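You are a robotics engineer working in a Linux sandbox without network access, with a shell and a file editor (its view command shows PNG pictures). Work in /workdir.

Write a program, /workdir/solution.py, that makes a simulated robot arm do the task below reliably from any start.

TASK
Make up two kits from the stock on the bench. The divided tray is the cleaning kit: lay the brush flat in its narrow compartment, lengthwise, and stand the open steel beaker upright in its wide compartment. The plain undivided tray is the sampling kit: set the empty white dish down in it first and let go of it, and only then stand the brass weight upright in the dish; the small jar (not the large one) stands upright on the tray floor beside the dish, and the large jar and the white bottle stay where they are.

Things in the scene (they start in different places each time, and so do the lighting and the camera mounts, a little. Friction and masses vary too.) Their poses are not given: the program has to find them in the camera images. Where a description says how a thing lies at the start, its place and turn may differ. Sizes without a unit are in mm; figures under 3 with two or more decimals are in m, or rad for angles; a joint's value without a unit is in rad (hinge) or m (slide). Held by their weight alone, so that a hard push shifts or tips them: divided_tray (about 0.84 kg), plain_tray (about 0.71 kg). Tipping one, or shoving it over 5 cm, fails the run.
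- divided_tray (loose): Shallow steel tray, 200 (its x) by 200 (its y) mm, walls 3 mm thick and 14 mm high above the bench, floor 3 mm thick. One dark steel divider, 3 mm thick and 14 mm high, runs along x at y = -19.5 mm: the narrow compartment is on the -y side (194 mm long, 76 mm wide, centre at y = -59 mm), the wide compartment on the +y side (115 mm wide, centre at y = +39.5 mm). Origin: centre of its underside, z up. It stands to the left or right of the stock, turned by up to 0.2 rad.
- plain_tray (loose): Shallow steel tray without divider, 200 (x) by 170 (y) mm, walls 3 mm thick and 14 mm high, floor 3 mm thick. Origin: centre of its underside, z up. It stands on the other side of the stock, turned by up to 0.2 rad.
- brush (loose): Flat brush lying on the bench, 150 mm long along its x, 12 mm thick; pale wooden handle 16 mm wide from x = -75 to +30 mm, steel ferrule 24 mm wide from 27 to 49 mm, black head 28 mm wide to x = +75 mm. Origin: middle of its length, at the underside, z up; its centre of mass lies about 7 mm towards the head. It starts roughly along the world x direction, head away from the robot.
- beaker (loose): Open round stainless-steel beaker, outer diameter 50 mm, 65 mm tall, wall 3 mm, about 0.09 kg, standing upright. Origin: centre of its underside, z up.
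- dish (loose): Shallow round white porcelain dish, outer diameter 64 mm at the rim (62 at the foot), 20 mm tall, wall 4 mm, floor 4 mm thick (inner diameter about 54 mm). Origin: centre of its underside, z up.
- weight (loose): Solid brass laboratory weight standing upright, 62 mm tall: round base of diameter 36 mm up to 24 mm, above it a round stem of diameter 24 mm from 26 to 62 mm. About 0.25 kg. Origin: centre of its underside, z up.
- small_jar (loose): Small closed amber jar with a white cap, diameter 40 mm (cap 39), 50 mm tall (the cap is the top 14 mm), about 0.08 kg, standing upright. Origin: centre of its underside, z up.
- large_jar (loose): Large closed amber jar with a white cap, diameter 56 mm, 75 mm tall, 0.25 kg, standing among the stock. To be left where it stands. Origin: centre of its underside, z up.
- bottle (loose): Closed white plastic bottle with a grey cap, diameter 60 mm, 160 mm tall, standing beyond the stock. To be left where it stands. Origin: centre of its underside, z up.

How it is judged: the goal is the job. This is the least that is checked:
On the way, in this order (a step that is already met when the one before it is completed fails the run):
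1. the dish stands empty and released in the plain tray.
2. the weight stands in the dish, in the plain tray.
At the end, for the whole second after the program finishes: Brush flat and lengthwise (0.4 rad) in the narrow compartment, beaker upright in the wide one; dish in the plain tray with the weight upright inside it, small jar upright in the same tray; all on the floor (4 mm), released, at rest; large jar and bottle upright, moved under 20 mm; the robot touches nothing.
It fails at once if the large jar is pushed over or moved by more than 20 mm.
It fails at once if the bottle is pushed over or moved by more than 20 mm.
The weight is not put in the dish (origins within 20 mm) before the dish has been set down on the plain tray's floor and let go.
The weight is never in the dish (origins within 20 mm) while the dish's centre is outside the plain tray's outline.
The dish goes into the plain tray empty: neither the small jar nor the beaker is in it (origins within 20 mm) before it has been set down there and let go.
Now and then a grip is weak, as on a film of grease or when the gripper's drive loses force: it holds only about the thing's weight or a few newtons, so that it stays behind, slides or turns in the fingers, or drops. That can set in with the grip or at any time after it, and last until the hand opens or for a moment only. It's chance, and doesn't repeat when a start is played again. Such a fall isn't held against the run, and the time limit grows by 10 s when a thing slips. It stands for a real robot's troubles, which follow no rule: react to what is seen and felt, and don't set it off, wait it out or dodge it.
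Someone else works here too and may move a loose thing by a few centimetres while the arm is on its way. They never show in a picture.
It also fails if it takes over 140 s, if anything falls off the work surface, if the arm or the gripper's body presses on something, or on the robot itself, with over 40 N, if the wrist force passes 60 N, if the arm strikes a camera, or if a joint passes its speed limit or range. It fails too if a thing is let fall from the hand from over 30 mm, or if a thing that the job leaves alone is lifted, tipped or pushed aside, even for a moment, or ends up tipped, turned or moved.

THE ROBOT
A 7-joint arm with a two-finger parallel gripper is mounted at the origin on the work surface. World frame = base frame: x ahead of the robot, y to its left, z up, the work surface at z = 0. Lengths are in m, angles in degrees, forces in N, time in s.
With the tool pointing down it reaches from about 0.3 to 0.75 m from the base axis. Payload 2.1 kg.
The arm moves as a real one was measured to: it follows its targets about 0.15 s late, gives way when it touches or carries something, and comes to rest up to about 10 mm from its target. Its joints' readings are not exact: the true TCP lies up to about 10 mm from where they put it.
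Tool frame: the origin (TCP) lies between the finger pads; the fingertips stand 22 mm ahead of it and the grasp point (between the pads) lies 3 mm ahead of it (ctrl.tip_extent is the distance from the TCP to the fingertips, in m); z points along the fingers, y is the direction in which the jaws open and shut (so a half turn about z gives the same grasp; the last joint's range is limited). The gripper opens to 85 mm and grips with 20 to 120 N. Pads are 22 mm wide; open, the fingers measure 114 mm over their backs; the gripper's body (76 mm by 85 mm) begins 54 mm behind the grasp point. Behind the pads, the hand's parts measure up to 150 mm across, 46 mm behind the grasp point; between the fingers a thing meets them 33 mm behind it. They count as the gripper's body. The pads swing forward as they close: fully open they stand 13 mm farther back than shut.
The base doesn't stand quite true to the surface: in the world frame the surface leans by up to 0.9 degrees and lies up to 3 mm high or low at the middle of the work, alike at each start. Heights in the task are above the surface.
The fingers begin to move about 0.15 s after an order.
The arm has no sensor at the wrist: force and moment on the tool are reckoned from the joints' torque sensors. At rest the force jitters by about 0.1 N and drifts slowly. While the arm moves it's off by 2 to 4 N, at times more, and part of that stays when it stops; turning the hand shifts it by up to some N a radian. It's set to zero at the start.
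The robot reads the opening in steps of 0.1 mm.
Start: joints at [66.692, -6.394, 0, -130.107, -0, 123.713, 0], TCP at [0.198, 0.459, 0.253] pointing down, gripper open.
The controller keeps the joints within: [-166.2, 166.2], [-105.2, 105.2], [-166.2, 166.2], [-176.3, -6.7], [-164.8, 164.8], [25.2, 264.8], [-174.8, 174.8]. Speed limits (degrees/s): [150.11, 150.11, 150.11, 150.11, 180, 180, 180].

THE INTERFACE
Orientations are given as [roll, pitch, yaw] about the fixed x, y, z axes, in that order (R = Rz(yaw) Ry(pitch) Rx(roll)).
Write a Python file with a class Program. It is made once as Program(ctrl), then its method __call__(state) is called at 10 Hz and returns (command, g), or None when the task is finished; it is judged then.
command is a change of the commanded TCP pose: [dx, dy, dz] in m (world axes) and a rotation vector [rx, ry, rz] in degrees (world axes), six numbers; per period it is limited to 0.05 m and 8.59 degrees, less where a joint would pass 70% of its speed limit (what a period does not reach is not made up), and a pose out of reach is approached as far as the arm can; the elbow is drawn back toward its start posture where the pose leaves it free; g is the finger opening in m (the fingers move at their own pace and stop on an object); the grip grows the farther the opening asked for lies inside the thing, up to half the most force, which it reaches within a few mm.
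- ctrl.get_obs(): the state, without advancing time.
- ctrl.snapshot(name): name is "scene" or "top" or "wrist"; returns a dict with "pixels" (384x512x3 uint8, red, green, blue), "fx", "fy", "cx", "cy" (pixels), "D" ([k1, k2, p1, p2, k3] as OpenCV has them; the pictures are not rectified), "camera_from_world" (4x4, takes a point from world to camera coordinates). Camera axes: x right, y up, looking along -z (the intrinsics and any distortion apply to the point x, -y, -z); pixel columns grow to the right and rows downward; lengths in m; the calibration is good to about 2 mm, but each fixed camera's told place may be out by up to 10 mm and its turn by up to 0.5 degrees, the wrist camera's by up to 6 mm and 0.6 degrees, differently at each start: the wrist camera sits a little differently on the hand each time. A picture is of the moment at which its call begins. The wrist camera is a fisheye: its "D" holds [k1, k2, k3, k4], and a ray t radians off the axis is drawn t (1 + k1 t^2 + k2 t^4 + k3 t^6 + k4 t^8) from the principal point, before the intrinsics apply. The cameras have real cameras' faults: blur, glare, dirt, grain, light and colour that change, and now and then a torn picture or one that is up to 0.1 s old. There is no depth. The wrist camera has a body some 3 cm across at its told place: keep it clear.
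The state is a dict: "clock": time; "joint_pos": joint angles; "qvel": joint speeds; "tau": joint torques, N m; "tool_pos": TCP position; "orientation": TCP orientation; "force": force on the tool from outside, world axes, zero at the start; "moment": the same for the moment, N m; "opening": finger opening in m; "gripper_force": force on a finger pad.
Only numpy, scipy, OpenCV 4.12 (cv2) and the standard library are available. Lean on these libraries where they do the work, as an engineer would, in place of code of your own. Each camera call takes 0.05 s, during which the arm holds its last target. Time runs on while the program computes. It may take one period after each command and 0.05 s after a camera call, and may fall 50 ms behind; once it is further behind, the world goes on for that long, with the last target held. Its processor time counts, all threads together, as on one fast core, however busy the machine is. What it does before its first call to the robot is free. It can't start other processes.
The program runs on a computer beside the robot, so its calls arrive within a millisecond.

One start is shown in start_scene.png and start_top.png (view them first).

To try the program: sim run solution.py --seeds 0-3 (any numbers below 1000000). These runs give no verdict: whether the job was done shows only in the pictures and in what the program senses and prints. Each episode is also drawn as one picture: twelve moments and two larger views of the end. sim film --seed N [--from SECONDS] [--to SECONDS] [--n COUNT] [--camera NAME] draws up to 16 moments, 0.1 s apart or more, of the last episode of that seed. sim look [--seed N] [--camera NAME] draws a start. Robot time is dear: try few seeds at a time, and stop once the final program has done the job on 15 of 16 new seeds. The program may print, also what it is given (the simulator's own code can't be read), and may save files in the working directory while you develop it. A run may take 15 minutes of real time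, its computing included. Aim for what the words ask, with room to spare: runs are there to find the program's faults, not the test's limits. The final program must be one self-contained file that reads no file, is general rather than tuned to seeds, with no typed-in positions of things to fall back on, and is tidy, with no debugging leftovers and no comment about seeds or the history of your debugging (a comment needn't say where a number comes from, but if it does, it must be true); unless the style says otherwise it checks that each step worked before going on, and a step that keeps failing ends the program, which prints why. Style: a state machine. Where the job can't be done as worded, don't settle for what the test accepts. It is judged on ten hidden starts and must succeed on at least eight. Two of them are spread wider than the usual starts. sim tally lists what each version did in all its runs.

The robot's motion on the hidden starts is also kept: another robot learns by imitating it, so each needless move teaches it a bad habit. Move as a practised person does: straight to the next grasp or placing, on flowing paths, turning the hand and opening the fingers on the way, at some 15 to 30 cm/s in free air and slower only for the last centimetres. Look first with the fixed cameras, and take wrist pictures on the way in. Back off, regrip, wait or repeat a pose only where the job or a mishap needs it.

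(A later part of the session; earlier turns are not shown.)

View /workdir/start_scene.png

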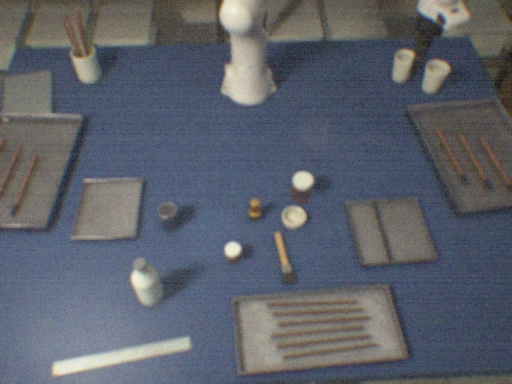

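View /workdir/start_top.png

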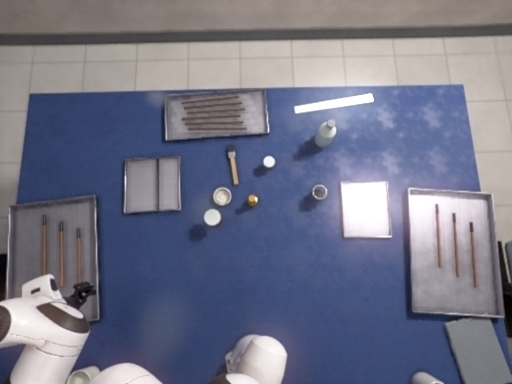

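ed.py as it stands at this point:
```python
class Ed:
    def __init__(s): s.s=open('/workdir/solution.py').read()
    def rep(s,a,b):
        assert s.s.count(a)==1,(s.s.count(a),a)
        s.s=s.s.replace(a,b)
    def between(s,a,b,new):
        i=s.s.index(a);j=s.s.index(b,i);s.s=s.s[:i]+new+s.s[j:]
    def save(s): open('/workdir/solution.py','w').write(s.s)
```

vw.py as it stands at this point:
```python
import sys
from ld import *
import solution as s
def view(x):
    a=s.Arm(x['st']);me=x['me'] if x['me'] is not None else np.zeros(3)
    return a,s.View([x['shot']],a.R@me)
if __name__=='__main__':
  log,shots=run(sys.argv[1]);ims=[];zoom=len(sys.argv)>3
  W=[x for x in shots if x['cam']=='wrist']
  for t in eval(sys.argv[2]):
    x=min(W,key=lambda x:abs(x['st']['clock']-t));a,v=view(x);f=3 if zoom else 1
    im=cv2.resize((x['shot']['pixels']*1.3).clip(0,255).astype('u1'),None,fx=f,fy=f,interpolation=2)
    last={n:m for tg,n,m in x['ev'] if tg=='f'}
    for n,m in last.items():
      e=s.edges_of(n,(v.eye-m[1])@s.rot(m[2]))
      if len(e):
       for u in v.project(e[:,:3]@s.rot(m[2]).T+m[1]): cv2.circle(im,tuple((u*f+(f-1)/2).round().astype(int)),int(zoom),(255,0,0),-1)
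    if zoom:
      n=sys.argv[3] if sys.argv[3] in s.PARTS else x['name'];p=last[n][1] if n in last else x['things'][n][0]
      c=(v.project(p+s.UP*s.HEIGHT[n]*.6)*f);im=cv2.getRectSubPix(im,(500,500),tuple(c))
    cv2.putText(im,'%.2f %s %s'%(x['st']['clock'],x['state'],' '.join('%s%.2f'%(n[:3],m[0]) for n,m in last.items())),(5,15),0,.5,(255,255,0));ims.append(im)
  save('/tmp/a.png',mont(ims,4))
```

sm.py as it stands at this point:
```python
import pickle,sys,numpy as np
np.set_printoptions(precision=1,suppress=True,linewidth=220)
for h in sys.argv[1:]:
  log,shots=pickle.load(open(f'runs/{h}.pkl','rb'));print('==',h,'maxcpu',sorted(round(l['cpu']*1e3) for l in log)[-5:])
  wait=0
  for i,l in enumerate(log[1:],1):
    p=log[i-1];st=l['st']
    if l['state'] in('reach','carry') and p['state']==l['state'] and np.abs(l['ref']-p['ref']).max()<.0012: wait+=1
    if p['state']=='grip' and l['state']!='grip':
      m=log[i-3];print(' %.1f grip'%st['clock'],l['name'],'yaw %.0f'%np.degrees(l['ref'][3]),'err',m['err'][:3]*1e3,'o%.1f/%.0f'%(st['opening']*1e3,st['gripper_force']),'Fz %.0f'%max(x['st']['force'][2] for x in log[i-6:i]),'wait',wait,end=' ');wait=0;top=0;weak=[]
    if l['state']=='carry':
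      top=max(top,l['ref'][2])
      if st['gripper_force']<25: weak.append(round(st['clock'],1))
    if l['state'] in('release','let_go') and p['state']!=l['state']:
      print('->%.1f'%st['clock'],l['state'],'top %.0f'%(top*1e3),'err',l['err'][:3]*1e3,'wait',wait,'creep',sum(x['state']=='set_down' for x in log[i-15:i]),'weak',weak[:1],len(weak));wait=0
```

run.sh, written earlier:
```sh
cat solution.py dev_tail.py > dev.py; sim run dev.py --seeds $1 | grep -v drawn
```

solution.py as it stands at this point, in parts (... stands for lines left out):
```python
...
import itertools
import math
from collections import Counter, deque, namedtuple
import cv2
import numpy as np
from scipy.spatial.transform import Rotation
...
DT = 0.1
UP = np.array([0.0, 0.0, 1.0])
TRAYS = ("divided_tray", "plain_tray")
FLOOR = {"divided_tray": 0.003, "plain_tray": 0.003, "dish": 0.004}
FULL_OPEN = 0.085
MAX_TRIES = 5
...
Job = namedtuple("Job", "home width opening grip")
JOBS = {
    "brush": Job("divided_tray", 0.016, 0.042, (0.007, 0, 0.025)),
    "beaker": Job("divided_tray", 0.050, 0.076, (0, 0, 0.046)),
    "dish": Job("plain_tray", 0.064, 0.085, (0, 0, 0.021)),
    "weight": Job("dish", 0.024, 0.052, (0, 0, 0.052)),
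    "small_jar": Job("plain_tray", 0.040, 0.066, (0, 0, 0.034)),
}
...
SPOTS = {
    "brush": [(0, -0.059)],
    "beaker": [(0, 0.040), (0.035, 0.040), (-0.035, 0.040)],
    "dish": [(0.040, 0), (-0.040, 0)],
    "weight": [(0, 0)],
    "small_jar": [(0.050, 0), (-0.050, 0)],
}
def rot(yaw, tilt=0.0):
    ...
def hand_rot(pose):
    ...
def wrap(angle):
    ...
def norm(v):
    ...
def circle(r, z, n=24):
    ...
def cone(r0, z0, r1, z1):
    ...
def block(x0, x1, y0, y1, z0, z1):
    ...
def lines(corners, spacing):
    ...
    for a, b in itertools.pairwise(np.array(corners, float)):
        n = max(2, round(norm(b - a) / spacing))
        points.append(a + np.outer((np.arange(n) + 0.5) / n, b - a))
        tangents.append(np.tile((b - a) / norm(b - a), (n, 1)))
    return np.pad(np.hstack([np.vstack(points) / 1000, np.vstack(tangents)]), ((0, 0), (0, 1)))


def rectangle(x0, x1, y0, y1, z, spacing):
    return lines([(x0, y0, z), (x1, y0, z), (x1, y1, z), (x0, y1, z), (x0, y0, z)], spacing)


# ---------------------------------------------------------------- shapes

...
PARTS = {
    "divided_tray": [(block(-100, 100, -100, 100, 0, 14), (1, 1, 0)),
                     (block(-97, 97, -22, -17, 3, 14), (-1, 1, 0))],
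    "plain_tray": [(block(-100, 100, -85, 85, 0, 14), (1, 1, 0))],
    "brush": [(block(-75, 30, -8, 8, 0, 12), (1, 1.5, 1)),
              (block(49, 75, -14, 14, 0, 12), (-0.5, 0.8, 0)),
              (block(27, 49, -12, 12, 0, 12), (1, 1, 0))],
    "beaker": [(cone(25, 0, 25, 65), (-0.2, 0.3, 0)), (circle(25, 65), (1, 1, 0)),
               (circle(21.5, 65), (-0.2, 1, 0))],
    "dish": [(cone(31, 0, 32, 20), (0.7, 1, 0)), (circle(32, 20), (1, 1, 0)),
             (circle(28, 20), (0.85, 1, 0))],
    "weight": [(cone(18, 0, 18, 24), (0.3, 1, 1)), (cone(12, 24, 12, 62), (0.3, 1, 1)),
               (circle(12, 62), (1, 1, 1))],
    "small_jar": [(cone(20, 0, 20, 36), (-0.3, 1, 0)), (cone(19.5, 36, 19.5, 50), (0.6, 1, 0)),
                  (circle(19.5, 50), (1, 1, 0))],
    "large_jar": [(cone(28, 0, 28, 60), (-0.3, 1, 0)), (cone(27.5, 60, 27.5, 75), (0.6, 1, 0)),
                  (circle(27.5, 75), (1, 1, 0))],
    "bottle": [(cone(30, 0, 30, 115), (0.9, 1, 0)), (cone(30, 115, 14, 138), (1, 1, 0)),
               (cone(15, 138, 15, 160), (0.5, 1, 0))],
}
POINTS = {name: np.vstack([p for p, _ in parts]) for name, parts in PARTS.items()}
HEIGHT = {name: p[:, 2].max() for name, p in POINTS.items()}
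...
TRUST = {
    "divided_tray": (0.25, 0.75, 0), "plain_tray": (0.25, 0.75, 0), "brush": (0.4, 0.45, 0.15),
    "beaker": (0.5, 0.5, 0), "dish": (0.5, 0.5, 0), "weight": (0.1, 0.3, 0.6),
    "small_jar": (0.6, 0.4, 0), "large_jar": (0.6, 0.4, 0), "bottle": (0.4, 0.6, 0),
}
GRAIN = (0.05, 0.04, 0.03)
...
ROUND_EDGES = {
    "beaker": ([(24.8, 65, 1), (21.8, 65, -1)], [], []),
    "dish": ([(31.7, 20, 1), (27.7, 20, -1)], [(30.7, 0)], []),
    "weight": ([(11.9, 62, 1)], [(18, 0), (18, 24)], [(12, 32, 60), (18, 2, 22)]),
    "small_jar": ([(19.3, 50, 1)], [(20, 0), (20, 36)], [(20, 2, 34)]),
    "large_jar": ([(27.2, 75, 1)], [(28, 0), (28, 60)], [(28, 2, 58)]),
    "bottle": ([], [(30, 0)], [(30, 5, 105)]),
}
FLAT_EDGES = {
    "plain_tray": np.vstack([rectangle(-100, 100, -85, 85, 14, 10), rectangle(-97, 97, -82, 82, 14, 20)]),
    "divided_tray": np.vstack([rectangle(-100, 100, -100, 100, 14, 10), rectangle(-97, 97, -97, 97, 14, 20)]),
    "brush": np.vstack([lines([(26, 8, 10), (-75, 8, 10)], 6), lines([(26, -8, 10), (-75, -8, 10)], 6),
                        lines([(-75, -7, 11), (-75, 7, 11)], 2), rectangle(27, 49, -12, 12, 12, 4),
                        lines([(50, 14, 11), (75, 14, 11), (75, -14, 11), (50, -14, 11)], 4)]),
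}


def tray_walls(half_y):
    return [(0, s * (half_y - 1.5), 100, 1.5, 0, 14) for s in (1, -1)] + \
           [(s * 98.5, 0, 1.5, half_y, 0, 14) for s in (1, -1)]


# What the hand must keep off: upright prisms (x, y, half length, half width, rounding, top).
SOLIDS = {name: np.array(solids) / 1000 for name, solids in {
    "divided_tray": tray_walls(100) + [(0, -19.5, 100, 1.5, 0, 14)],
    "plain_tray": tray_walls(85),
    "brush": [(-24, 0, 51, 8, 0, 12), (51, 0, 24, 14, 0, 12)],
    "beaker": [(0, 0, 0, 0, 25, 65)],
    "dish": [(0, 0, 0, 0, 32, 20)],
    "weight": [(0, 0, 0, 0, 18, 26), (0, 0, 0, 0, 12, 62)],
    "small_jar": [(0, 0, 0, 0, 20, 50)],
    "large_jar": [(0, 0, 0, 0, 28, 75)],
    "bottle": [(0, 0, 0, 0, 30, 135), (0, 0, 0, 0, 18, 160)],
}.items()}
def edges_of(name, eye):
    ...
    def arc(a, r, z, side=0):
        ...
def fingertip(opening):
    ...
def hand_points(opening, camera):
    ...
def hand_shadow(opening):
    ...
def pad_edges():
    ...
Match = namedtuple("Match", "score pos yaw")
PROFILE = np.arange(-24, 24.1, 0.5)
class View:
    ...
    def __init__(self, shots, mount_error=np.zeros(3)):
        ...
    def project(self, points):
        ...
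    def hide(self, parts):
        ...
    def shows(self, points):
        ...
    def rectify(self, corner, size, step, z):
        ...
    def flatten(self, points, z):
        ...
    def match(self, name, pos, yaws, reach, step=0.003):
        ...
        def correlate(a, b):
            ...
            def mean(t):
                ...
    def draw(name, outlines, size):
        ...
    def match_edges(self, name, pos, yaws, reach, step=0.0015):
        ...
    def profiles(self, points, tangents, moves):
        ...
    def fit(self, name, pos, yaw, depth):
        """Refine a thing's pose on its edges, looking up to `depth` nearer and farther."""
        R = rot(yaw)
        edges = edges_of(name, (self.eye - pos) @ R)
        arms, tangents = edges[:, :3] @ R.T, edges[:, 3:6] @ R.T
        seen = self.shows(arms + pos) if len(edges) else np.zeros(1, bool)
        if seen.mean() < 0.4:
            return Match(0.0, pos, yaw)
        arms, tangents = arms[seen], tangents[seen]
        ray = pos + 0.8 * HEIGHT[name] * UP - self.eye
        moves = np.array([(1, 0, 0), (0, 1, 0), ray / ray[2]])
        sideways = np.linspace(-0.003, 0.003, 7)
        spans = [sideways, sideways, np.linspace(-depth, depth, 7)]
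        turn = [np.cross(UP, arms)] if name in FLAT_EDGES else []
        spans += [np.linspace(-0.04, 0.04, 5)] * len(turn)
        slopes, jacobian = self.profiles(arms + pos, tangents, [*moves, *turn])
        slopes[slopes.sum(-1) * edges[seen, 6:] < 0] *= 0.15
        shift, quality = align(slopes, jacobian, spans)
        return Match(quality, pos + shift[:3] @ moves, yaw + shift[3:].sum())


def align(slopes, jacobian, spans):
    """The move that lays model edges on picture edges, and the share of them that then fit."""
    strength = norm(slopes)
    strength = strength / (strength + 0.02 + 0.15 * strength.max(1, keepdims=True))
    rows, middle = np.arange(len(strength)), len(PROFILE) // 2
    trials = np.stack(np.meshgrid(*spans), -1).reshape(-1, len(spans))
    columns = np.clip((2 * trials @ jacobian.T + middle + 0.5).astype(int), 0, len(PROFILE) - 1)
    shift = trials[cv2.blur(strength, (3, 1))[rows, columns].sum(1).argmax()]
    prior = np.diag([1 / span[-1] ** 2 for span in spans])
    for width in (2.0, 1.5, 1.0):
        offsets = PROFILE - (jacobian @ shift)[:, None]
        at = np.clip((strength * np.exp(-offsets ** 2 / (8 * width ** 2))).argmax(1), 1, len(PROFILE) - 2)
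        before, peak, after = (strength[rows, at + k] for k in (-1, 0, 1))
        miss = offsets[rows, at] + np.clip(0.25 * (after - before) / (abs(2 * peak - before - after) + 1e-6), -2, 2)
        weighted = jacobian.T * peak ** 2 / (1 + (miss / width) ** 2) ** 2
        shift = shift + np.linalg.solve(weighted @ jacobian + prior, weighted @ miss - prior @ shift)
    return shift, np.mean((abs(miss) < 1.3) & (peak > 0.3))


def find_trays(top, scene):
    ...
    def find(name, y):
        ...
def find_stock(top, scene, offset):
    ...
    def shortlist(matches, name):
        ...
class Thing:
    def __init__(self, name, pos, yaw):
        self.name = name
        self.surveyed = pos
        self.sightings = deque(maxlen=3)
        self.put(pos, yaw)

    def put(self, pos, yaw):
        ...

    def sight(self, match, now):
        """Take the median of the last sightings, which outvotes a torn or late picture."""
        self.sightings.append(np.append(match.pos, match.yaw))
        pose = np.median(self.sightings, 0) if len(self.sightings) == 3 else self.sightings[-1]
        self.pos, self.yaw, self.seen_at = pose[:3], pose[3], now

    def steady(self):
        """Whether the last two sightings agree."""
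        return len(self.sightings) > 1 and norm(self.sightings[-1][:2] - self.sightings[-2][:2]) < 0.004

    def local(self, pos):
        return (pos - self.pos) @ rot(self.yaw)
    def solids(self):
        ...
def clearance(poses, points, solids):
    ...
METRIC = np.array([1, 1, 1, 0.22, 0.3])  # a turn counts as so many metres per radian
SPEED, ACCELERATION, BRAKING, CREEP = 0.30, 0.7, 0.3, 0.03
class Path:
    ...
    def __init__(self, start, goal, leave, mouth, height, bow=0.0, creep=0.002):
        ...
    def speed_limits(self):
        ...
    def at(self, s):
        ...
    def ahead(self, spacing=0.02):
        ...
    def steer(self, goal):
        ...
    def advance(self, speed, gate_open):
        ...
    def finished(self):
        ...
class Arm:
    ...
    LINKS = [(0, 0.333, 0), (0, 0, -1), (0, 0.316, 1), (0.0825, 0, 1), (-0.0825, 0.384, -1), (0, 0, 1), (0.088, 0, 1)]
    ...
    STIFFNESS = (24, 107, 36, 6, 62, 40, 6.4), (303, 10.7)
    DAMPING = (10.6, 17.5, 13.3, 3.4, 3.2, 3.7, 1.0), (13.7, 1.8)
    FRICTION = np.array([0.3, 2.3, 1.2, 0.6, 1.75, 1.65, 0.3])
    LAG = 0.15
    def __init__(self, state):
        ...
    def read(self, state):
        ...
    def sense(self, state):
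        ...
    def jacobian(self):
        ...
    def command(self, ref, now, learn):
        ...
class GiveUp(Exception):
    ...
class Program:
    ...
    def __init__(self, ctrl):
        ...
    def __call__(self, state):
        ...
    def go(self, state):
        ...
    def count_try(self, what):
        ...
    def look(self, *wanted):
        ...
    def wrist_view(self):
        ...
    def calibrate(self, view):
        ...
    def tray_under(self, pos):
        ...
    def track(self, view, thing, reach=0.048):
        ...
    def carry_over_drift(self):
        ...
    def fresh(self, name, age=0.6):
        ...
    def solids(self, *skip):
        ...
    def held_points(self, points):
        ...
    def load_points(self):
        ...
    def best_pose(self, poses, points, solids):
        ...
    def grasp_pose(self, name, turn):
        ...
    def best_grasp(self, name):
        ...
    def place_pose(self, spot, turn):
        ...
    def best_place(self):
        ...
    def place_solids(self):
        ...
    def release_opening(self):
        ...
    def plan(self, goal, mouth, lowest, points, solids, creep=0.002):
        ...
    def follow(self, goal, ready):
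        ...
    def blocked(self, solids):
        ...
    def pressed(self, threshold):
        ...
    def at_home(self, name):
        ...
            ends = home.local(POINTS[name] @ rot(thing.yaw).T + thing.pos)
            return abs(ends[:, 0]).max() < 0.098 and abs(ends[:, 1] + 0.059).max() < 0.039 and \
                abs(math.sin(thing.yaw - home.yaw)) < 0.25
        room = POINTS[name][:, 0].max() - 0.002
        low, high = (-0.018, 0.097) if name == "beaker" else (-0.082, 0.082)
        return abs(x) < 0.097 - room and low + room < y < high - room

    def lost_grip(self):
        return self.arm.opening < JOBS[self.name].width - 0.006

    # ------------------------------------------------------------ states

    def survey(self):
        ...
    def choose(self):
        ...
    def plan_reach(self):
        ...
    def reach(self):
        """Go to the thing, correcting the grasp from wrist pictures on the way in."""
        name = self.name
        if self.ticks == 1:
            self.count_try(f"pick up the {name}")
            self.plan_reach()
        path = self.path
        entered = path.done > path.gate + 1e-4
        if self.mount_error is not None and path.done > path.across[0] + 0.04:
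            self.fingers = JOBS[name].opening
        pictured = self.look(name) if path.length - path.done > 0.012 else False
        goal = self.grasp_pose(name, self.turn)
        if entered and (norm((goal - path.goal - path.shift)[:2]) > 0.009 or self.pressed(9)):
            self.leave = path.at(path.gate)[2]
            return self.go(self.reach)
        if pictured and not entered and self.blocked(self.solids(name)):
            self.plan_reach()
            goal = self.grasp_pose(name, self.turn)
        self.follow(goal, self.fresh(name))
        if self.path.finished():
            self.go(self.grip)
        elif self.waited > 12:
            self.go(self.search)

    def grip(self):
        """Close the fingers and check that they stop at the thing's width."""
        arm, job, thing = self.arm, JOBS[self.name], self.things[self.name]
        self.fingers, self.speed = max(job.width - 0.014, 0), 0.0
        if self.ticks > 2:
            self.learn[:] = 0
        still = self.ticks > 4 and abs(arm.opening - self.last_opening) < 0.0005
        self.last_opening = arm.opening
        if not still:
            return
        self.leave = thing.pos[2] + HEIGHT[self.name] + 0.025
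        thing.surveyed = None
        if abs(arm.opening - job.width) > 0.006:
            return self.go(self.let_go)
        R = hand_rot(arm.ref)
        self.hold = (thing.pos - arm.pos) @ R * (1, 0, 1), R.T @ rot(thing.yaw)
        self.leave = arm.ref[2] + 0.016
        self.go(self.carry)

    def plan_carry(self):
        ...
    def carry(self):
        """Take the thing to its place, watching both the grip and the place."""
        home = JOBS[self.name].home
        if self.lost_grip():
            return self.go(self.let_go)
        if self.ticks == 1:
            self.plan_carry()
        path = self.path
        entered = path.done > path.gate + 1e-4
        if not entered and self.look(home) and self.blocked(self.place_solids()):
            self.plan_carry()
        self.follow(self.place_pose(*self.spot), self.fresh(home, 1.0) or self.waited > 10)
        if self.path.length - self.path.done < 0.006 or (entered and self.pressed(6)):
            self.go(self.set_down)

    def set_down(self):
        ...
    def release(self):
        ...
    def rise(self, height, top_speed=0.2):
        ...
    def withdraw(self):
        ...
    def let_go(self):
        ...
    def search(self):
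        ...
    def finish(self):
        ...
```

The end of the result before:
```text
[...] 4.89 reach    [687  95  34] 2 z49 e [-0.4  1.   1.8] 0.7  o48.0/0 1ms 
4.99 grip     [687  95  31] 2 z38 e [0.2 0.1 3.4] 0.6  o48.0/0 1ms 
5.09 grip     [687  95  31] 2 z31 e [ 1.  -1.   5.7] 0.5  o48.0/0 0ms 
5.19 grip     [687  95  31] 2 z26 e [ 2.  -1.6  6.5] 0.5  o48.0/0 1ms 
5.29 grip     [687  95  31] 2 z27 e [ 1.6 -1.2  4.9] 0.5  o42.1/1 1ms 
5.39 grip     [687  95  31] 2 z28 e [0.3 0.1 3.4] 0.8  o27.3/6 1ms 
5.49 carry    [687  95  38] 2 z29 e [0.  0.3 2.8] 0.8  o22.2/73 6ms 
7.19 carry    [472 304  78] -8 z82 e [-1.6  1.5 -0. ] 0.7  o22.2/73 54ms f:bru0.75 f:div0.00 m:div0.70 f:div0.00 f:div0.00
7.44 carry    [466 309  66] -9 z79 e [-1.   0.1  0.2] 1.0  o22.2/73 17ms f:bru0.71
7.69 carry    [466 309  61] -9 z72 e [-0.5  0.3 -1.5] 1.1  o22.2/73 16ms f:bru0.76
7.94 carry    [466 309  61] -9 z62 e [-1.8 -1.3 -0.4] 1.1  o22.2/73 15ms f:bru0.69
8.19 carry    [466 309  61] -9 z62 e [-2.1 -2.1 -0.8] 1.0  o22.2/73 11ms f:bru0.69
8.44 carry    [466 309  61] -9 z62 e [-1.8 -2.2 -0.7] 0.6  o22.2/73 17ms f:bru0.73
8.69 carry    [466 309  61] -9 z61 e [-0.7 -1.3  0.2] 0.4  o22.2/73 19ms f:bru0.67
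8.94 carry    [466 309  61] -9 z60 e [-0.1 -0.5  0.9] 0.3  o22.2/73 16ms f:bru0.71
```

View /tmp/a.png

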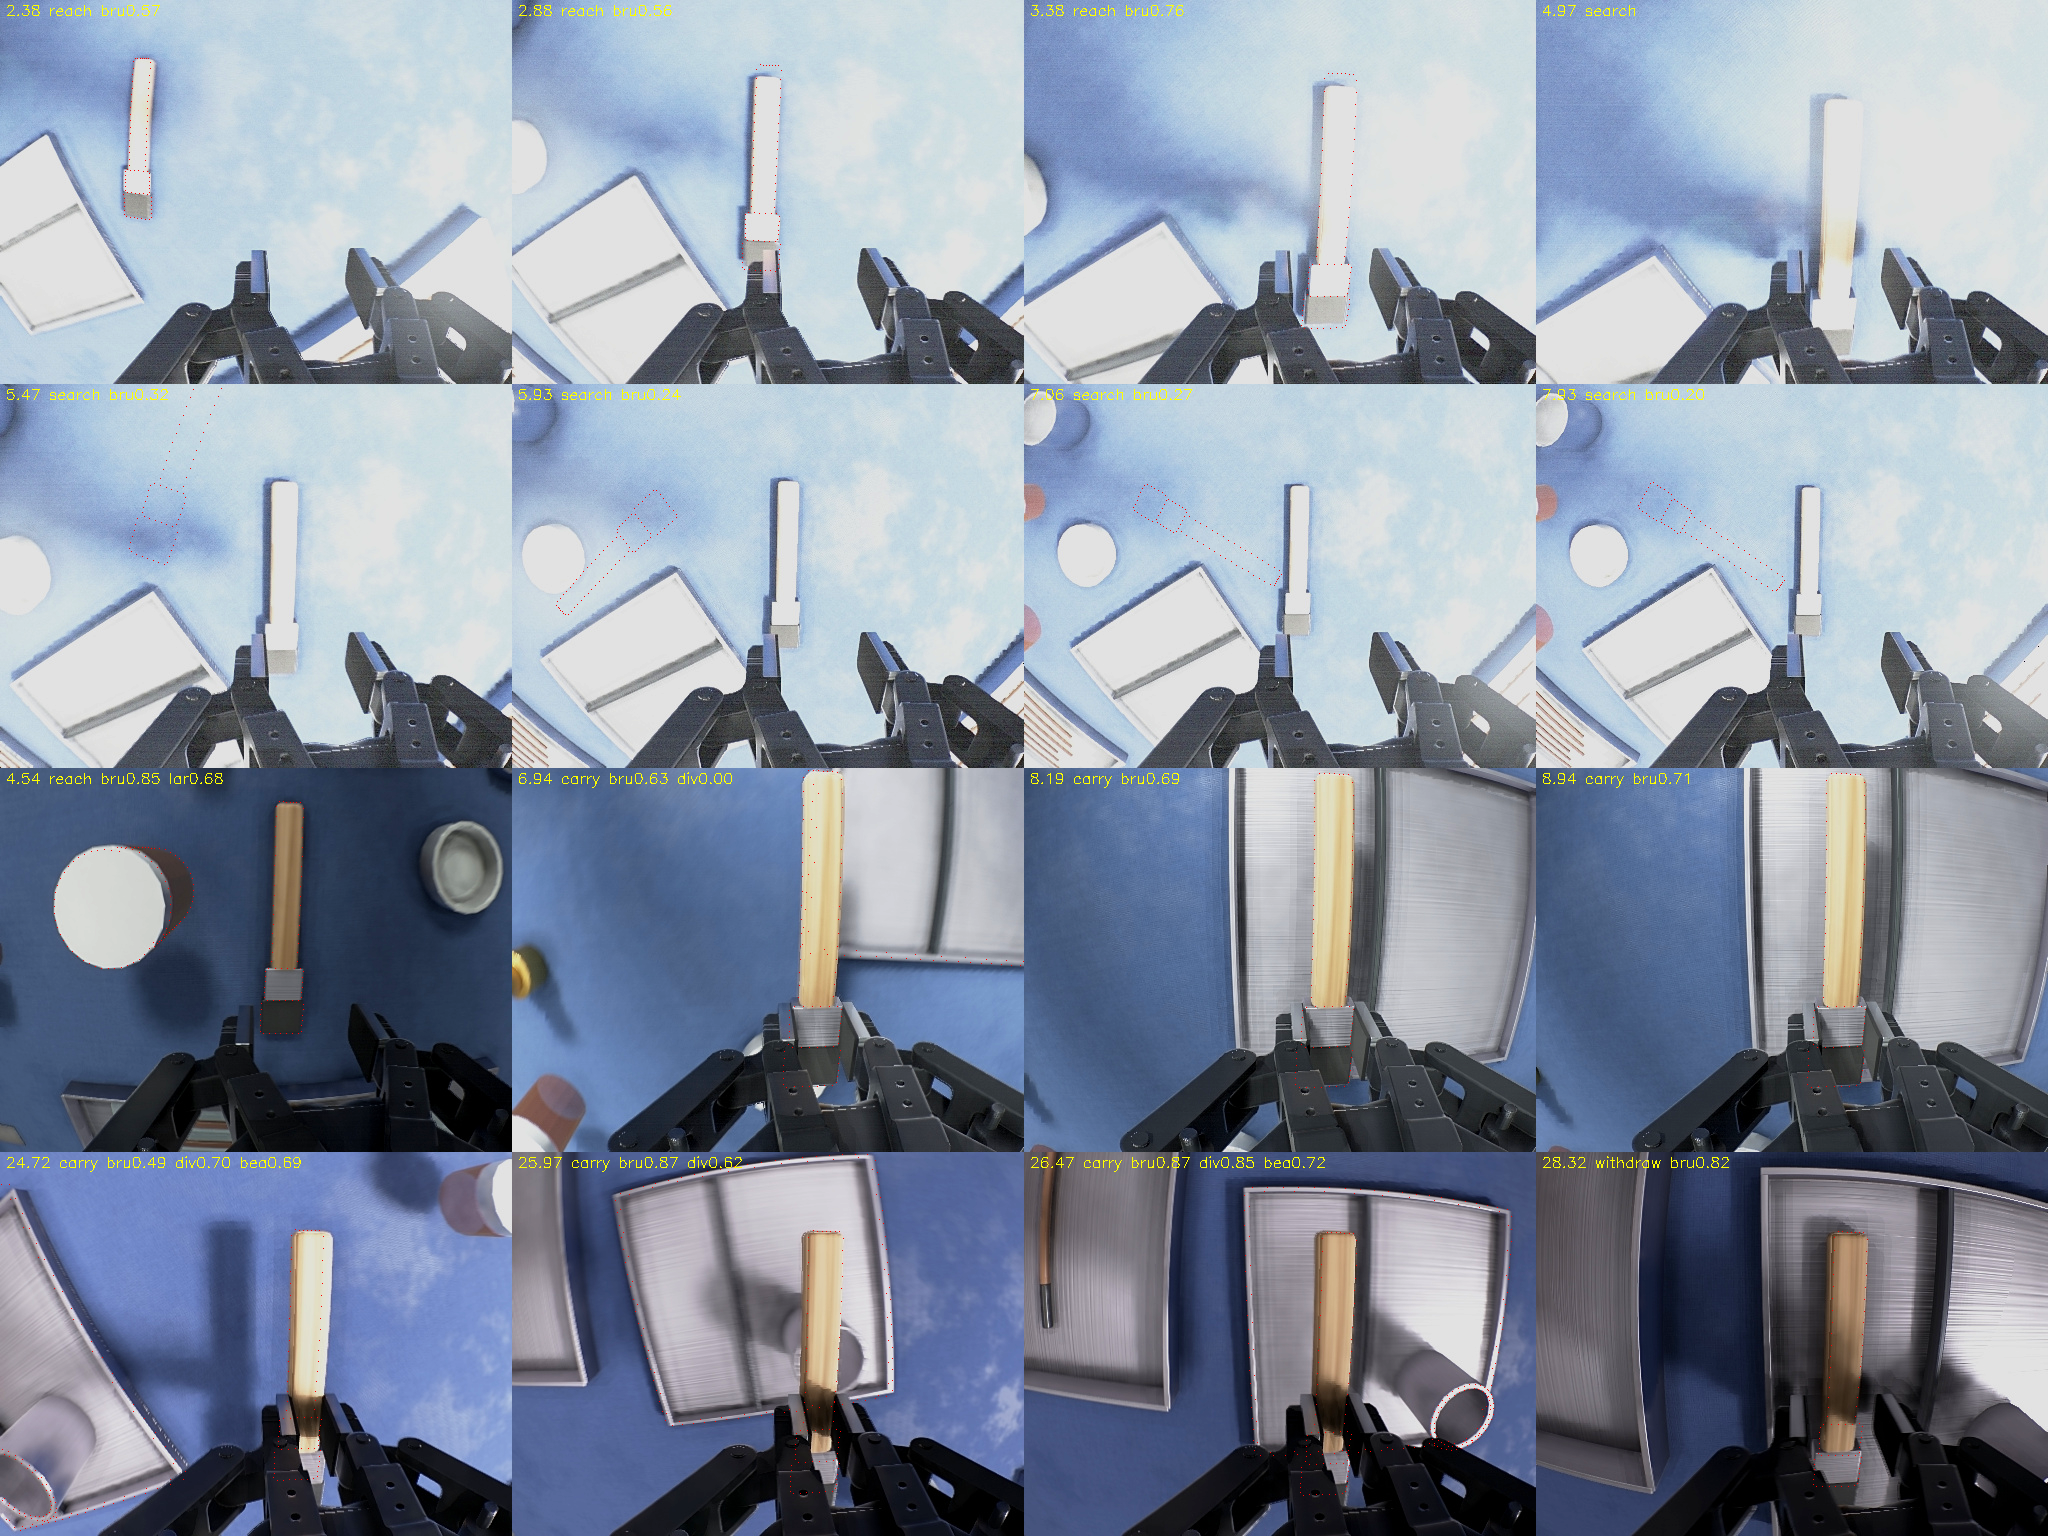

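```bash
cd /workdir; python3 - <<'E'
from ed import Ed
e=Ed()
e.rep('def rectangle(x0, x1, y0, y1, z, spacing):','def rectangle(x0, x1, y0, y1, z, spacing, side=0):');e.rep('(x0, y0, z)], spacing)','(x0, y0, z)], spacing, side)')
e.between('FLAT_EDGES = {','def tray_walls','''FLAT_EDGES = {
    "plain_tray": np.vstack([rectangle(-100, 100, -85, 85, 14, 10, 1), rectangle(-97, 97, -82, 82, 14, 20)]),
    "divided_tray": np.vstack([rectangle(-100, 100, -100, 100, 14, 10, 1), rectangle(-97, 97, -97, 97, 14, 20)]),
    "brush": np.vstack([lines([(26, 8, 10), (-74, 8, 10)], 6, 1), lines([(-74, -8, 10), (26, -8, 10)], 6, 1),
                        lines([(-75, 7, 11), (-75, -7, 11)], 1.5, 1), rectangle(27, 49, -12, 12, 12, 4),
                        lines([(50, 14, 11), (75, 14, 11), (75, -14, 11), (50, -14, 11)], 4)]),
}
# Points by which to judge how much of a thing is in view.
OUTLINE = POINTS | {name: edges[:, :3] for name, edges in FLAT_EDGES.items()}


''')
e.rep('def align(self, points, tangents, sides, moves, spans):','def align(self, points, tangents, sides, moves, spans, brightness=(1, 1)):')
e.rep('slopes[..., 0] * sides[:, None] < 0','slopes @ brightness * sides[:, None] < 0')
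e.rep('np.cross(view.T[2, :3], arms)], spans)','np.cross(view.T[2, :3], arms)], spans, brightness=(1, 0))')
e.rep('''        """Refine a thing's pose on its edges, looking up to `depth` nearer and farther."""''','''        """Refine a thing's pose on its edges; if most of it shows, also up to `depth` nearer and farther."""''')
e.rep('''        if seen.mean() < 0.4:
            return Match(0.0, pos, yaw)
''','''        if seen.mean() < (0.25 if name in TRAYS else 0.4):
            return Match(0.0, pos, yaw)
        if name in FLAT_EDGES and seen.mean() < (0.5 if name in TRAYS else 0.8):
            depth = 1e-4
''')
e.rep('shown = view.shows(thing.world(POINTS[name])).mean()','shown = view.shows(thing.world(OUTLINE[name])).mean()')
e.rep('view.shows(t.world(POINTS[t.name]))','view.shows(t.world(OUTLINE[t.name]))')
e.rep('if rough.score < (0.35 if on_tray else 0.45):','if rough.score < 0.35:')
e.rep('''        fit = view.fit(name, rough.pos, rough.yaw, 0.010)
''','''        fit = view.fit(name, rough.pos, rough.yaw, 0.006 if self[name].sightings else 0.011)
''')
e.rep('if other.score > max(fit.score, 0.62 if on_tray else 0.5):','if other.score > max(fit.score + 0.05, 0.62 if on_tray else 0.5):')
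e.rep('''        all_round = np.arange(24) * np.pi / 12
        best = max((self.find_upright(view, name, pos, all_round if name == "brush" else [0], 0.12, on_tray)
                    for on_tray in {self.on_tray(pos, -0.1), self.on_tray(pos, 0.1)}), key=lambda m: m.score)
        if best.score < 0.62:
''','''        all_round = thing.yaw + np.arange(24) * np.pi / 12
        best = self.find_upright(view, name, pos, all_round[[0, 1, -1]] if name == "brush" else [0], 0.045,
                                 self.on_tray(pos))
        if best.score < 0.56:
            best = max((self.find_upright(view, name, pos, all_round if name == "brush" else [0], 0.13, on_tray)
                        for on_tray in {self.on_tray(pos, -0.1), self.on_tray(pos, 0.1)}), key=lambda m: m.score)
        if best.score < 0.56:
''')
e.rep('''        self.sightings = deque(maxlen=3)
''','''        self.sightings = deque(maxlen=7)
''')
e.between('        if len(self.sightings) != 2 or','    def steady','''        if len(self.sightings) != 2 or norm(match.pos - self.pos) < 0.012:
            poses = np.array(self.sightings)
            x, y, _, self.yaw = np.median(poses[-3:], 0) if len(poses) > 2 else poses[-1]
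            self.pos = np.array([x, y, np.median(poses[-5:, 2])])

''')
e.rep('deque(maxlen=7)','deque(maxlen=5)');e.rep('poses[-5:, 2]','poses[:, 2]')
e.rep('slid = home and self.watch_load(view)','slid = home and self.name != "brush" and self.watch_load(view)')
e.rep('        if best.score < 0.6:\n            best = max((view.fit(self.name','        if 0 < best.score < 0.55:\n            best = max((view.fit(self.name')
e.rep('if best.score > 0.6 else np.zeros(3)','if best.score > 0.62 else np.zeros(3)')
e.rep('self.fresh(home, 1.0)','self.fresh(home, 1.5)')
e.rep('''            if self.pressed(5) and left < 0.008:
                self.move_to_height(self.arm.pos[2] + 0.002)
                return self.go(self.grip)
''','''            if self.pressed(5) and self.arm.pos[2] < path.at(path.length)[2] + 0.012:
                return self.go(self.feel)
''')
e.rep('''        if self.path.finished():
            self.go(self.grip)
        elif self.waited > 12:
            self.go(self.search)
''','''        if self.path.finished():
            self.go(self.feel if name == "brush" else self.grip)
        elif self.waited > 12:
            self.go(self.search)

    def feel(self):
        """Creep down until the fingertips touch the bench, so that they close just above it."""
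        arm = self.arm
        self.learn[2] = 0
        if self.touched():
            self.move_to_height(arm.pos[2] + 0.003)
            return self.go(self.grip)
        if self.ticks > 12:
            return self.go(self.grip)
        self.move_to_height(arm.ref[2] - CREEP * DT)
''')
e.rep('''    def lost_grip(self):''','''    def touched(self):
        return self.pressed(3.5) or self.arm.error[2] < -0.008

    def lost_grip(self):''')
e.rep('if self.pressed(3.5) or arm.error[2] < -0.008:','if self.touched():')
e.rep('''        R = hand_rot(arm.ref)
        self.hold, self.bench.held''','''        R = hand_rot(arm.ref)
        if self.name == "brush":
            thing.pos[2] = arm.pos[2] - fingertip(self.width) - 0.001  # as felt
        self.hold, self.bench.held''')
e.save()
E
cat > replay.py <<'E'
import sys
from vw import *
# re-run tracking of one thing over a recorded stretch
log,shots=run(sys.argv[1]);n=sys.argv[2];t0,t1=map(float,sys.argv[3:5]);b=None
for x in shots:
  if x['cam']=='wrist' and t0<=x['st']['clock']<=t1:
    a,v=view(x);v.hide([p@a.R.T+a.pos for p in s.hand_shadow(min(a.opening,.085))])
    if x['hold']: v.hide([(1.1*p@x['hold'][1].T+x['hold'][0])@a.R.T+a.pos for p,_ in s.PARTS[x['name']]])
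    if b is None: b=s.Bench({k:s.Match(1,p,y) for k,(p,y) in x['things'].items()},np.zeros((0,7)))
    th=b[n]
    if len(sys.argv)>5: th.put(th.pos,th.yaw);b.recover(v,th,a.now,True)
    else: b.track(v,th,a.now)
    print('%.2f'%a.now,(th.sightings[-1]*1e3).round() if th.seen_at==a.now else None,(th.pos*1e3).round(),'tilt',th.tilt,'%.2f'%v.fit(n,th.pos,th.yaw,.003).score)
E
python3 replay.py 6d55bc brush 1.3 3.6;python3 replay.py 6d55bc brush 5.4 6.5 r; python3 replay.py e88ded divided_tray 6.5 8.3
```

```text
1.38 [406. 254.  10. 875.] [406. 254.  10.] tilt 0.0 0.97
1.62 [406. 254.  10. 881.] [406. 254.  10.] tilt 0.0 0.94
1.88 [404. 252.  10. 888.] [406. 254.  10.] tilt 0.0 0.79
2.12 [403. 251.   9. 897.] [404. 252.  10.] tilt 0.0 0.60
2.38 None [404. 252.  10.] tilt 0.0 0.62
2.62 [401. 248.   6. 892.] [403. 251.  10.] tilt 0.0 0.50
2.88 None [403. 251.  10.] tilt 0.0 0.35
3.12 [397. 248.  10. 878.] [401. 248.  10.] tilt 0.0 0.43
3.38 [396. 248.   6. 885.] [397. 248.   9.] tilt 0.0 0.68
5.47 [401. 244.  14. 868.] [401. 244.  14.] tilt 0.0 0.63
5.72 [402. 244.   5. 874.] [402. 244.   5.] tilt 0.0 0.83
5.93 [403. 244.   5. 872.] [403. 244.   5.] tilt 0.0 0.86
6.13 [403. 243.   4. 869.] [403. 243.   4.] tilt 0.0 0.88
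6.37 [404. 243.   4. 871.] [404. 243.   4.] tilt 0.0 0.85
6.69 None [438. 373.  13.] tilt 0.0 0.00
6.94 None [438. 373.  13.] tilt 0.0 0.35
7.19 [ 429.  366.   13. -145.] [429. 366.  13.] tilt 0.0 0.65
7.44 [ 427.  369.   13. -150.] [427. 369.  13.] tilt 0.0 0.70
7.69 [ 426.  370.   13. -146.] [427. 369.  13.] tilt 0.0 0.59
7.94 [ 426.  370.   13. -148.] [426. 370.  13.] tilt 0.0 0.65
8.19 [ 426.  370.   13. -145.] [426. 370.  13.] tilt 0.0 0.67
```

```bash
cd /workdir; cat > t12.py <<'E'
from vw import *
R=[]
for h in ['618645','e88ded','c82afb']:
  log,shots=run(h);grip={}
  for i,l in enumerate(log):
    if l['state']=='grip': grip.setdefault(l['name'],l['st']['clock'])
  for n in ['dish','beaker','weight','small_jar','brush']:
    ev=[(x,m) for x in shots for t,k,m in x['ev'] if k==n and t=='s' and x['st']['clock']<grip[n] and x['st']['clock']>2.5]
    ref=np.median([m[1] for x,m in ev[-3:]],0)
    for x,m in ev[:-1]:
      a,v=view(x);u=v.project(m[1]+s.UP*s.HEIGHT[n]);u0=v.project(ref+s.UP*s.HEIGHT[n]);sp=np.abs(x['st']['qvel']).max()
      R.append((np.hypot(*(u-(255.5,191.5))),sp,(m[1]-ref)[2]*1e3,np.hypot(*(m[1]-ref)[:2])*1e3,np.linalg.norm(v.eye-m[1]),m[0]))
R=np.array(R)
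for lo in range(0,280,40):
  for fast in (0,1):
    m=(R[:,0]>=lo)&(R[:,0]<lo+40)&((R[:,1]>15)==fast)
    if m.any():print(lo,fast,m.sum(),'dz %.1f+-%.1f xy %.1f range %.2f q%.2f'%(R[m,2].mean(),R[m,2].std(),R[m,3].mean(),R[m,4].mean(),R[m,5].mean()))
E
python3 t12.py
```

```text
0 0 2 dz 0.6+-0.6 xy 0.2 range 0.26 q0.71
0 1 6 dz 0.2+-1.0 xy 1.3 range 0.26 q0.79
40 0 8 dz -0.2+-0.3 xy 0.3 range 0.25 q0.83
40 1 17 dz 1.6+-3.5 xy 1.2 range 0.26 q0.81
80 0 2 dz 0.3+-0.8 xy 1.7 range 0.29 q0.82
80 1 11 dz 1.9+-5.2 xy 3.2 range 0.27 q0.75
120 0 1 dz -1.6+-0.0 xy 2.6 range 0.30 q0.90
120 1 14 dz 2.7+-4.1 xy 4.3 range 0.28 q0.72
160 0 5 dz 3.0+-4.0 xy 4.3 range 0.28 q0.79
160 1 11 dz 2.2+-5.0 xy 5.0 range 0.28 q0.74
200 0 8 dz 4.5+-7.2 xy 6.1 range 0.25 q0.76
200 1 11 dz 2.3+-6.1 xy 6.2 range 0.29 q0.79
240 0 3 dz 2.1+-1.5 xy 6.4 range 0.29 q0.88
240 1 16 dz -0.2+-4.6 xy 8.0 range 0.33 q0.80
```

```bash
cd /workdir; python3 - <<'E'
from ed import Ed
e=Ed()
e.rep('rectangle(-97, 97, -97, 97, 14, 20)]),','rectangle(-97, 97, -97, 97, 14, 20),\n                               lines([(-95, -21, 14), (95, -21, 14)], 12), lines([(-95, -18, 14), (95, -18, 14)], 12)]),')
e.rep('if name in FLAT_EDGES and seen.mean() < (0.5 if name in TRAYS else 0.8):\n            depth = 1e-4','if name == "brush" and seen.mean() < 0.8:\n            depth = 1e-4  # the handle alone says little about its distance')
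e.rep('''        """Refine a thing's pose on its edges; if most of it shows, also up to `depth` nearer and farther."""''','''        """Refine a thing's pose on its edges, looking up to `depth` nearer and farther."""''')
e.rep('''        shift = trials[cv2.blur(strength, (3, 1))[rows, columns].sum(1).argmax()]
        prior = np.diag([1 / span[-1] ** 2 for span in spans])
''','''        prior = np.diag([1 / span[-1] ** 2 for span in spans])
        scores = cv2.blur(strength, (3, 1))[rows, columns].mean(1) - 0.01 * (trials ** 2 @ prior).sum(1)
        shift = trials[scores.argmax()]
''')
e.save()
E
python3 replay.py e88ded divided_tray 6.5 8.3; cat > go.sh <<'E'
bash run.sh $1 > /tmp/out.txt; cat /tmp/out.txt | grep -v 'printed:' | sed 's/peaks (forces[^)]*)//'; [ -n "$2" ] && python3 sm.py $(grep -oE '^    [0-9a-f]{6} mount' /tmp/out.txt | awk '{print $1}')
E
bash go.sh 0,5,6,9,11,20 1
```

```text
6.69 None [438. 373.  13.] tilt 0.0 0.23
6.94 [ 428.  352.   15. -137.] [428. 352.  15.] tilt 0.0 0.81
7.19 [ 431.  366.    9. -144.] [428. 352.  15.] tilt 0.0 0.51
7.44 [ 432.  368.    4. -150.] [431. 366.   9.] tilt 0.0 0.70
7.69 [ 435.  367.    3. -147.] [432. 367.   6.] tilt 0.0 0.74
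7.94 [ 435.  368.    2. -145.] [435. 368.   4.] tilt 0.0 0.92
8.19 [ 435.  368.    2. -143.] [435. 368.   3.] tilt 0.0 0.86
seed 0: ran (43.63 s, 0.78 s of it while the program computed)
  : {'wrist_N': 14.58, 'joint_speed': 0.3}
    6d55bc mount [-2.4  2.4  0.4] 0.0 reach:brush | 3.5 feel | 4.1 grip | 8.1 reach:dish | 10.2 grip | 14.4 reach:weight | 17.1 grip | 21.6 reach:small_jar | 24.0 grip | 28.3 reach:beaker | 30.8 grip | 34.8 reach:weight | 38.7 grip | 41.6 finish | 42.1 END
    final {'brush': [0, -57, 4], 'beaker': [-2, 41, 2], 'dish': [42, -2, -1], 'weight': [3, 0, -1], 'small_jar': [-50, 2, -3]}
seed 5: ran (33.98 s, 0.82 s of it while the program computed)
  : {'wrist_N': 15.54, 'joint_speed': 0.35}
    fefd7e mount [ 4.6  2.  -3.8] 0.0 reach:dish | 3.5 grip | 6.9 reach:beaker | 9.6 grip | 13.1 reach:brush | 15.5 feel | 15.9 grip | 19.5 reach:weight | 22.2 grip | 26.1 reach:small_jar | 28.6 grip | 31.9 finish | 32.5 END
    final {'brush': [2, -63, 3], 'beaker': [50, 41, 1], 'dish': [-35, 5, 2], 'weight': [0, -1, 1], 'small_jar': [50, 2, 1]}
seed 6: ran (40.33 s, 0.98 s of it while the program computed)
  : {'wrist_N': 11.88, 'joint_speed': 0.29}
    82a1c4 mount [0.5 2.3 2.7] 0.0 reach:small_jar | 3.9 grip | 9.1 reach:dish | 11.6 grip | 15.2 reach:brush | 18.3 feel | 18.8 grip | 23.0 reach:beaker | 26.2 grip | 29.8 reach:weight | 32.8 grip | 38.3 finish | 38.8 END
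    final {'brush': [-5, -68, 2], 'beaker': [34, 39, 2], 'dish': [42, -5, 3], 'weight': [3, 1, 1], 'small_jar': [-52, -2, 2]}
seed 9: ran (41.47 s, 0.97 s of it while the program computed)
  : {'wrist_N': 12.77, 'joint_speed': 0.41}; upsets: ['dish was moved 22 mm at 5.9 s']
    cfaae2 mount [0.6 2.8 0.7] 0.0 reach:beaker | 4.7 grip | 8.8 reach:small_jar | 11.8 grip | 16.1 reach:brush | 18.5 feel | 19.2 grip | 24.4 reach:dish | 26.8 grip | 31.9 reach:weight | 35.2 grip | 39.5 finish | 40.0 END
    final {'brush': [-1, -61, 6], 'beaker': [46, 42, 0], 'dish': [-41, -3, 3], 'weight': [2, 2, -1], 'small_jar': [50, -2, 1]}
seed 11: ran (39.51 s, 1.11 s of it while the program computed)
  : {'wrist_N': 15.85, 'joint_speed': 0.29}
    bf5f9c mount [-3.9  2.  -2.5] 0.0 reach:beaker | 5.1 grip | 9.3 reach:dish | 13.2 grip | 16.1 reach:brush | 18.3 feel | 18.7 grip | 23.1 reach:weight | 25.5 grip | 30.2 reach:small_jar | 33.4 grip | 37.4 finish | 38.0 END
    final {'brush': [2, -63, 1], 'beaker': [38, 41, 1], 'dish': [51, -4, 14], 'weight': [2, 1, 2], 'small_jar': [-49, -1, 13]}
seed 20: ran (41.06 s, 0.91 s of it while the program computed)
  : {'wrist_N': 13.27, 'joint_speed': 0.47}; upsets: ['dish was moved 26 mm at 4.8 s']
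    The grip on the brush is weak.
    10a09a mount [1.2 0.9 0.9] 0.0 reach:small_jar | 5.1 grip | 9.5 reach:brush | 12.1 feel | 12.8 grip | 13.5 regrip | 13.7 grip | 18.5 reach:beaker | 21.6 grip | 24.6 reach:dish | 27.0 grip | 31.6 reach:weight | 35.0 grip | 39.1 finish | 39.6 END
    final {'brush': [-12, -58, 14], 'beaker': [36, 37, 10], 'dish': [-36, -3, 3], 'weight': [2, 1, 1], 'small_jar': [54, -1, 1]}
6 run
== 6d55bc maxcpu [91, 91, 123, 143, 1352]
 4.6 grip brush yaw 51 err [-0.2 -0.1 -1.2] o14.1/61 Fz 11 wait 0 ->7.7 release top 130 err [ 0.6 -0.5 -1.9] wait 0 creep 4 weak [] 0
 10.7 grip dish yaw -20 err [-0.4  1.2  0.2] o61.5/65 Fz 1 wait 0 ->14.0 release top 144 err [-1.   0.6 -1.3] wait 0 creep 5 weak [] 0
 17.6 grip weight yaw -20 err [2.6 0.5 3. ] o21.8/59 Fz 1 wait 0 ->21.2 release top 114 err [ 0.3  1.1 -0.6] wait 5 creep 4 weak [] 0
 24.5 grip small_jar yaw -20 err [ 0.2 -0.6  2.6] o37.4/60 Fz 1 wait 0 ->27.9 release top 155 err [-0.3 -0.2 -1.6] wait 0 creep 7 weak [] 0
 31.3 grip beaker yaw -20 err [-2.9 -0.   1.7] o48.1/63 Fz 2 wait 0 ->34.4 release top 98 err [-0.1  1.1 -4.5] wait 0 creep 6 weak [] 0
 39.2 grip weight yaw -10 err [0.4 0.7 0.4] o21.9/94 Fz 1 wait 0 ->41.2 release top 116 err [-0.9  0.3 -1.3] wait 1 creep 6 weak [] 0
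== fefd7e maxcpu [72, 72, 83, 90, 1176]
 4.0 grip dish yaw 60 err [-0.8  0.7  5.7] o61.0/65 Fz 1 wait 0 ->6.5 release top 74 err [ 0.5 -0.6 -1.9] wait 0 creep 5 weak [] 0
 10.1 grip beaker yaw 30 err [-0.2  0.8  1.6] o48.6/62 Fz 2 wait 0 ->12.7 release top 102 err [-3.5  1.4 -3.5] wait 0 creep 2 weak [] 0
 16.4 grip brush yaw -16 err [ 1.  -1.5 -2.8] o14.1/62 Fz 9 wait 0 ->19.1 release top 73 err [-0.9  3.  -1.8] wait 0 creep 4 weak [] 0
 22.7 grip weight yaw 0 err [-0.8 -0.   1.3] o21.9/59 Fz 3 wait 0 ->25.7 release top 108 err [-0.6  0.9  1.8] wait 0 creep 4 weak [] 0
 29.1 grip small_jar yaw -30 err [0.2 1.6 2. ] o37.5/60 Fz 2 wait 0 ->31.5 release top 88 err [-0.9 -1.  -4.1] wait 0 creep 6 weak [] 0
== 82a1c4 maxcpu [75, 76, 83, 146, 1260]
 4.4 grip small_jar yaw 60 err [-1.4  0.6  3.3] o37.3/60 Fz 1 wait 0 ->8.7 release top 97 err [-2.1 -1.4  4.1] wait 0 creep 2 weak [6.1] 1
 12.1 grip dish yaw 0 err [ 1.8 -1.4  2.9] o61.9/65 Fz 2 wait 0 ->14.8 release top 86 err [ 0.3  1.6 -1.5] wait 0 creep 6 weak [] 0
 19.3 grip brush yaw -23 err [-0.9 -1.1 -3.1] o14.1/61 Fz 8 wait 0 ->22.6 release top 125 err [ 1.3  1.1 -0.9] wait 0 creep 4 weak [] 0
 26.7 grip beaker yaw 0 err [1.5 2.  0.6] o48.3/63 Fz 2 wait 3 ->29.4 release top 101 err [0.9 1.1 3.9] wait 0 creep 2 weak [] 0
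 33.3 grip weight yaw 0 err [-0.2  1.8 -1.2] o21.8/59 Fz 2 wait 2 ->37.9 release top 121 err [ 0.1 -1.6 -2.3] wait 0 creep 6 weak [] 0
== cfaae2 maxcpu [85, 86, 96, 136, 1210]
 5.2 grip beaker yaw 50 err [-0.7  0.3  3.5] o49.4/62 Fz 2 wait 0 ->8.3 release top 99 err [-0.7 -2.2 -1.3] wait 0 creep 3 weak [] 0
 12.3 grip small_jar yaw 10 err [ 1.7 -0.7  2.5] o37.6/60 Fz -1 wait 0 ->15.7 release top 92 err [ 2.  -0.4  0.2] wait 0 creep 4 weak [] 0
 19.7 grip brush yaw -25 err [-0.8 -0.3 -3.4] o14.0/62 Fz 5 wait 0 ->23.9 release top 136 err [ 2.  -1.6  3. ] wait 0 creep 1 weak [] 0
 27.3 grip dish yaw 0 err [-1.2  0.1  3. ] o60.6/66 Fz 2 wait 0 ->31.5 release top 133 err [1.2 2.7 2.5] wait 0 creep 4 weak [] 0
 35.8 grip weight yaw 0 err [-0.9  1.2 -0.9] o21.7/59 Fz 0 wait 0 ->39.0 release top 109 err [ 0.8 -0.3 -2.2] wait 0 creep 5 weak [] 0
== bf5f9c maxcpu [90, 106, 119, 122, 1371]
 5.6 grip beaker yaw 50 err [ 1.7 -1.4  5.3] o48.1/63 Fz 1 wait 0 ->8.9 release top 103 err [ 0.4 -0.1  0. ] wait 5 creep 4 weak [] 0
 13.7 grip dish yaw 0 err [0.8 0.9 3.3] o61.8/65 Fz 2 wait 0 ->15.7 release top 76 err [-0.9 -1.   1.2] wait 0 creep 1 weak [] 0
 19.2 grip brush yaw 21 err [-2.2 -0.2 -1.5] o14.1/61 Fz 9 wait 0 ->22.7 release top 75 err [-0.5  1.  -3.4] wait 0 creep 5 weak [] 0
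 26.0 grip weight yaw -10 err [-1.4  0.1  2. ] o21.9/59 Fz 4 wait 0 ->29.8 release top 154 err [0.  0.1 1.5] wait 0 creep 4 weak [] 0
 33.9 grip small_jar yaw -10 err [-0.6 -0.4  1.4] o37.4/60 Fz 1 wait 0 ->37.0 release top 82 err [-1.6  1.7 -5.7] wait 0 creep 2 weak [] 0
== 10a09a maxcpu [79, 79, 88, 90, 1237]
 5.6 grip small_jar yaw 40 err [ 0.7 -0.1  2.7] o37.5/60 Fz 3 wait 0 ->9.1 release top 102 err [ 0.3 -0.7 -2.2] wait 0 creep 7 weak [] 0
 13.3 grip brush yaw -24 err [-0.7 -0.6 -2.6] o14.0/61 Fz 9 wait 0  14.1 grip brush yaw -24 err [ 0.7  0.9 -3.5] o13.6/59 Fz 3 wait 0 ->18.1 release top 135 err [ 0.1 -0.8 -6.6] wait 0 creep 1 weak [] 0
 22.1 grip beaker yaw 0 err [-0.1 -1.5 -0. ] o49.5/62 Fz 2 wait 1 ->24.2 release top 99 err [ 0.6  1.9 -2.5] wait 0 creep 3 weak [] 0
 27.5 grip dish yaw 0 err [-0.7  1.2  2.9] o61.3/65 Fz 3 wait 0 ->31.2 release top 74 err [-0.5  0.4  2.2] wait 0 creep 3 weak [] 0
 35.5 grip weight yaw 0 err [0.1 0.4 1.4] o21.9/59 Fz 2 wait 0 ->38.7 release top 107 err [-0.5 -0.1  3.4] wait 0 creep 3 weak [] 0
```

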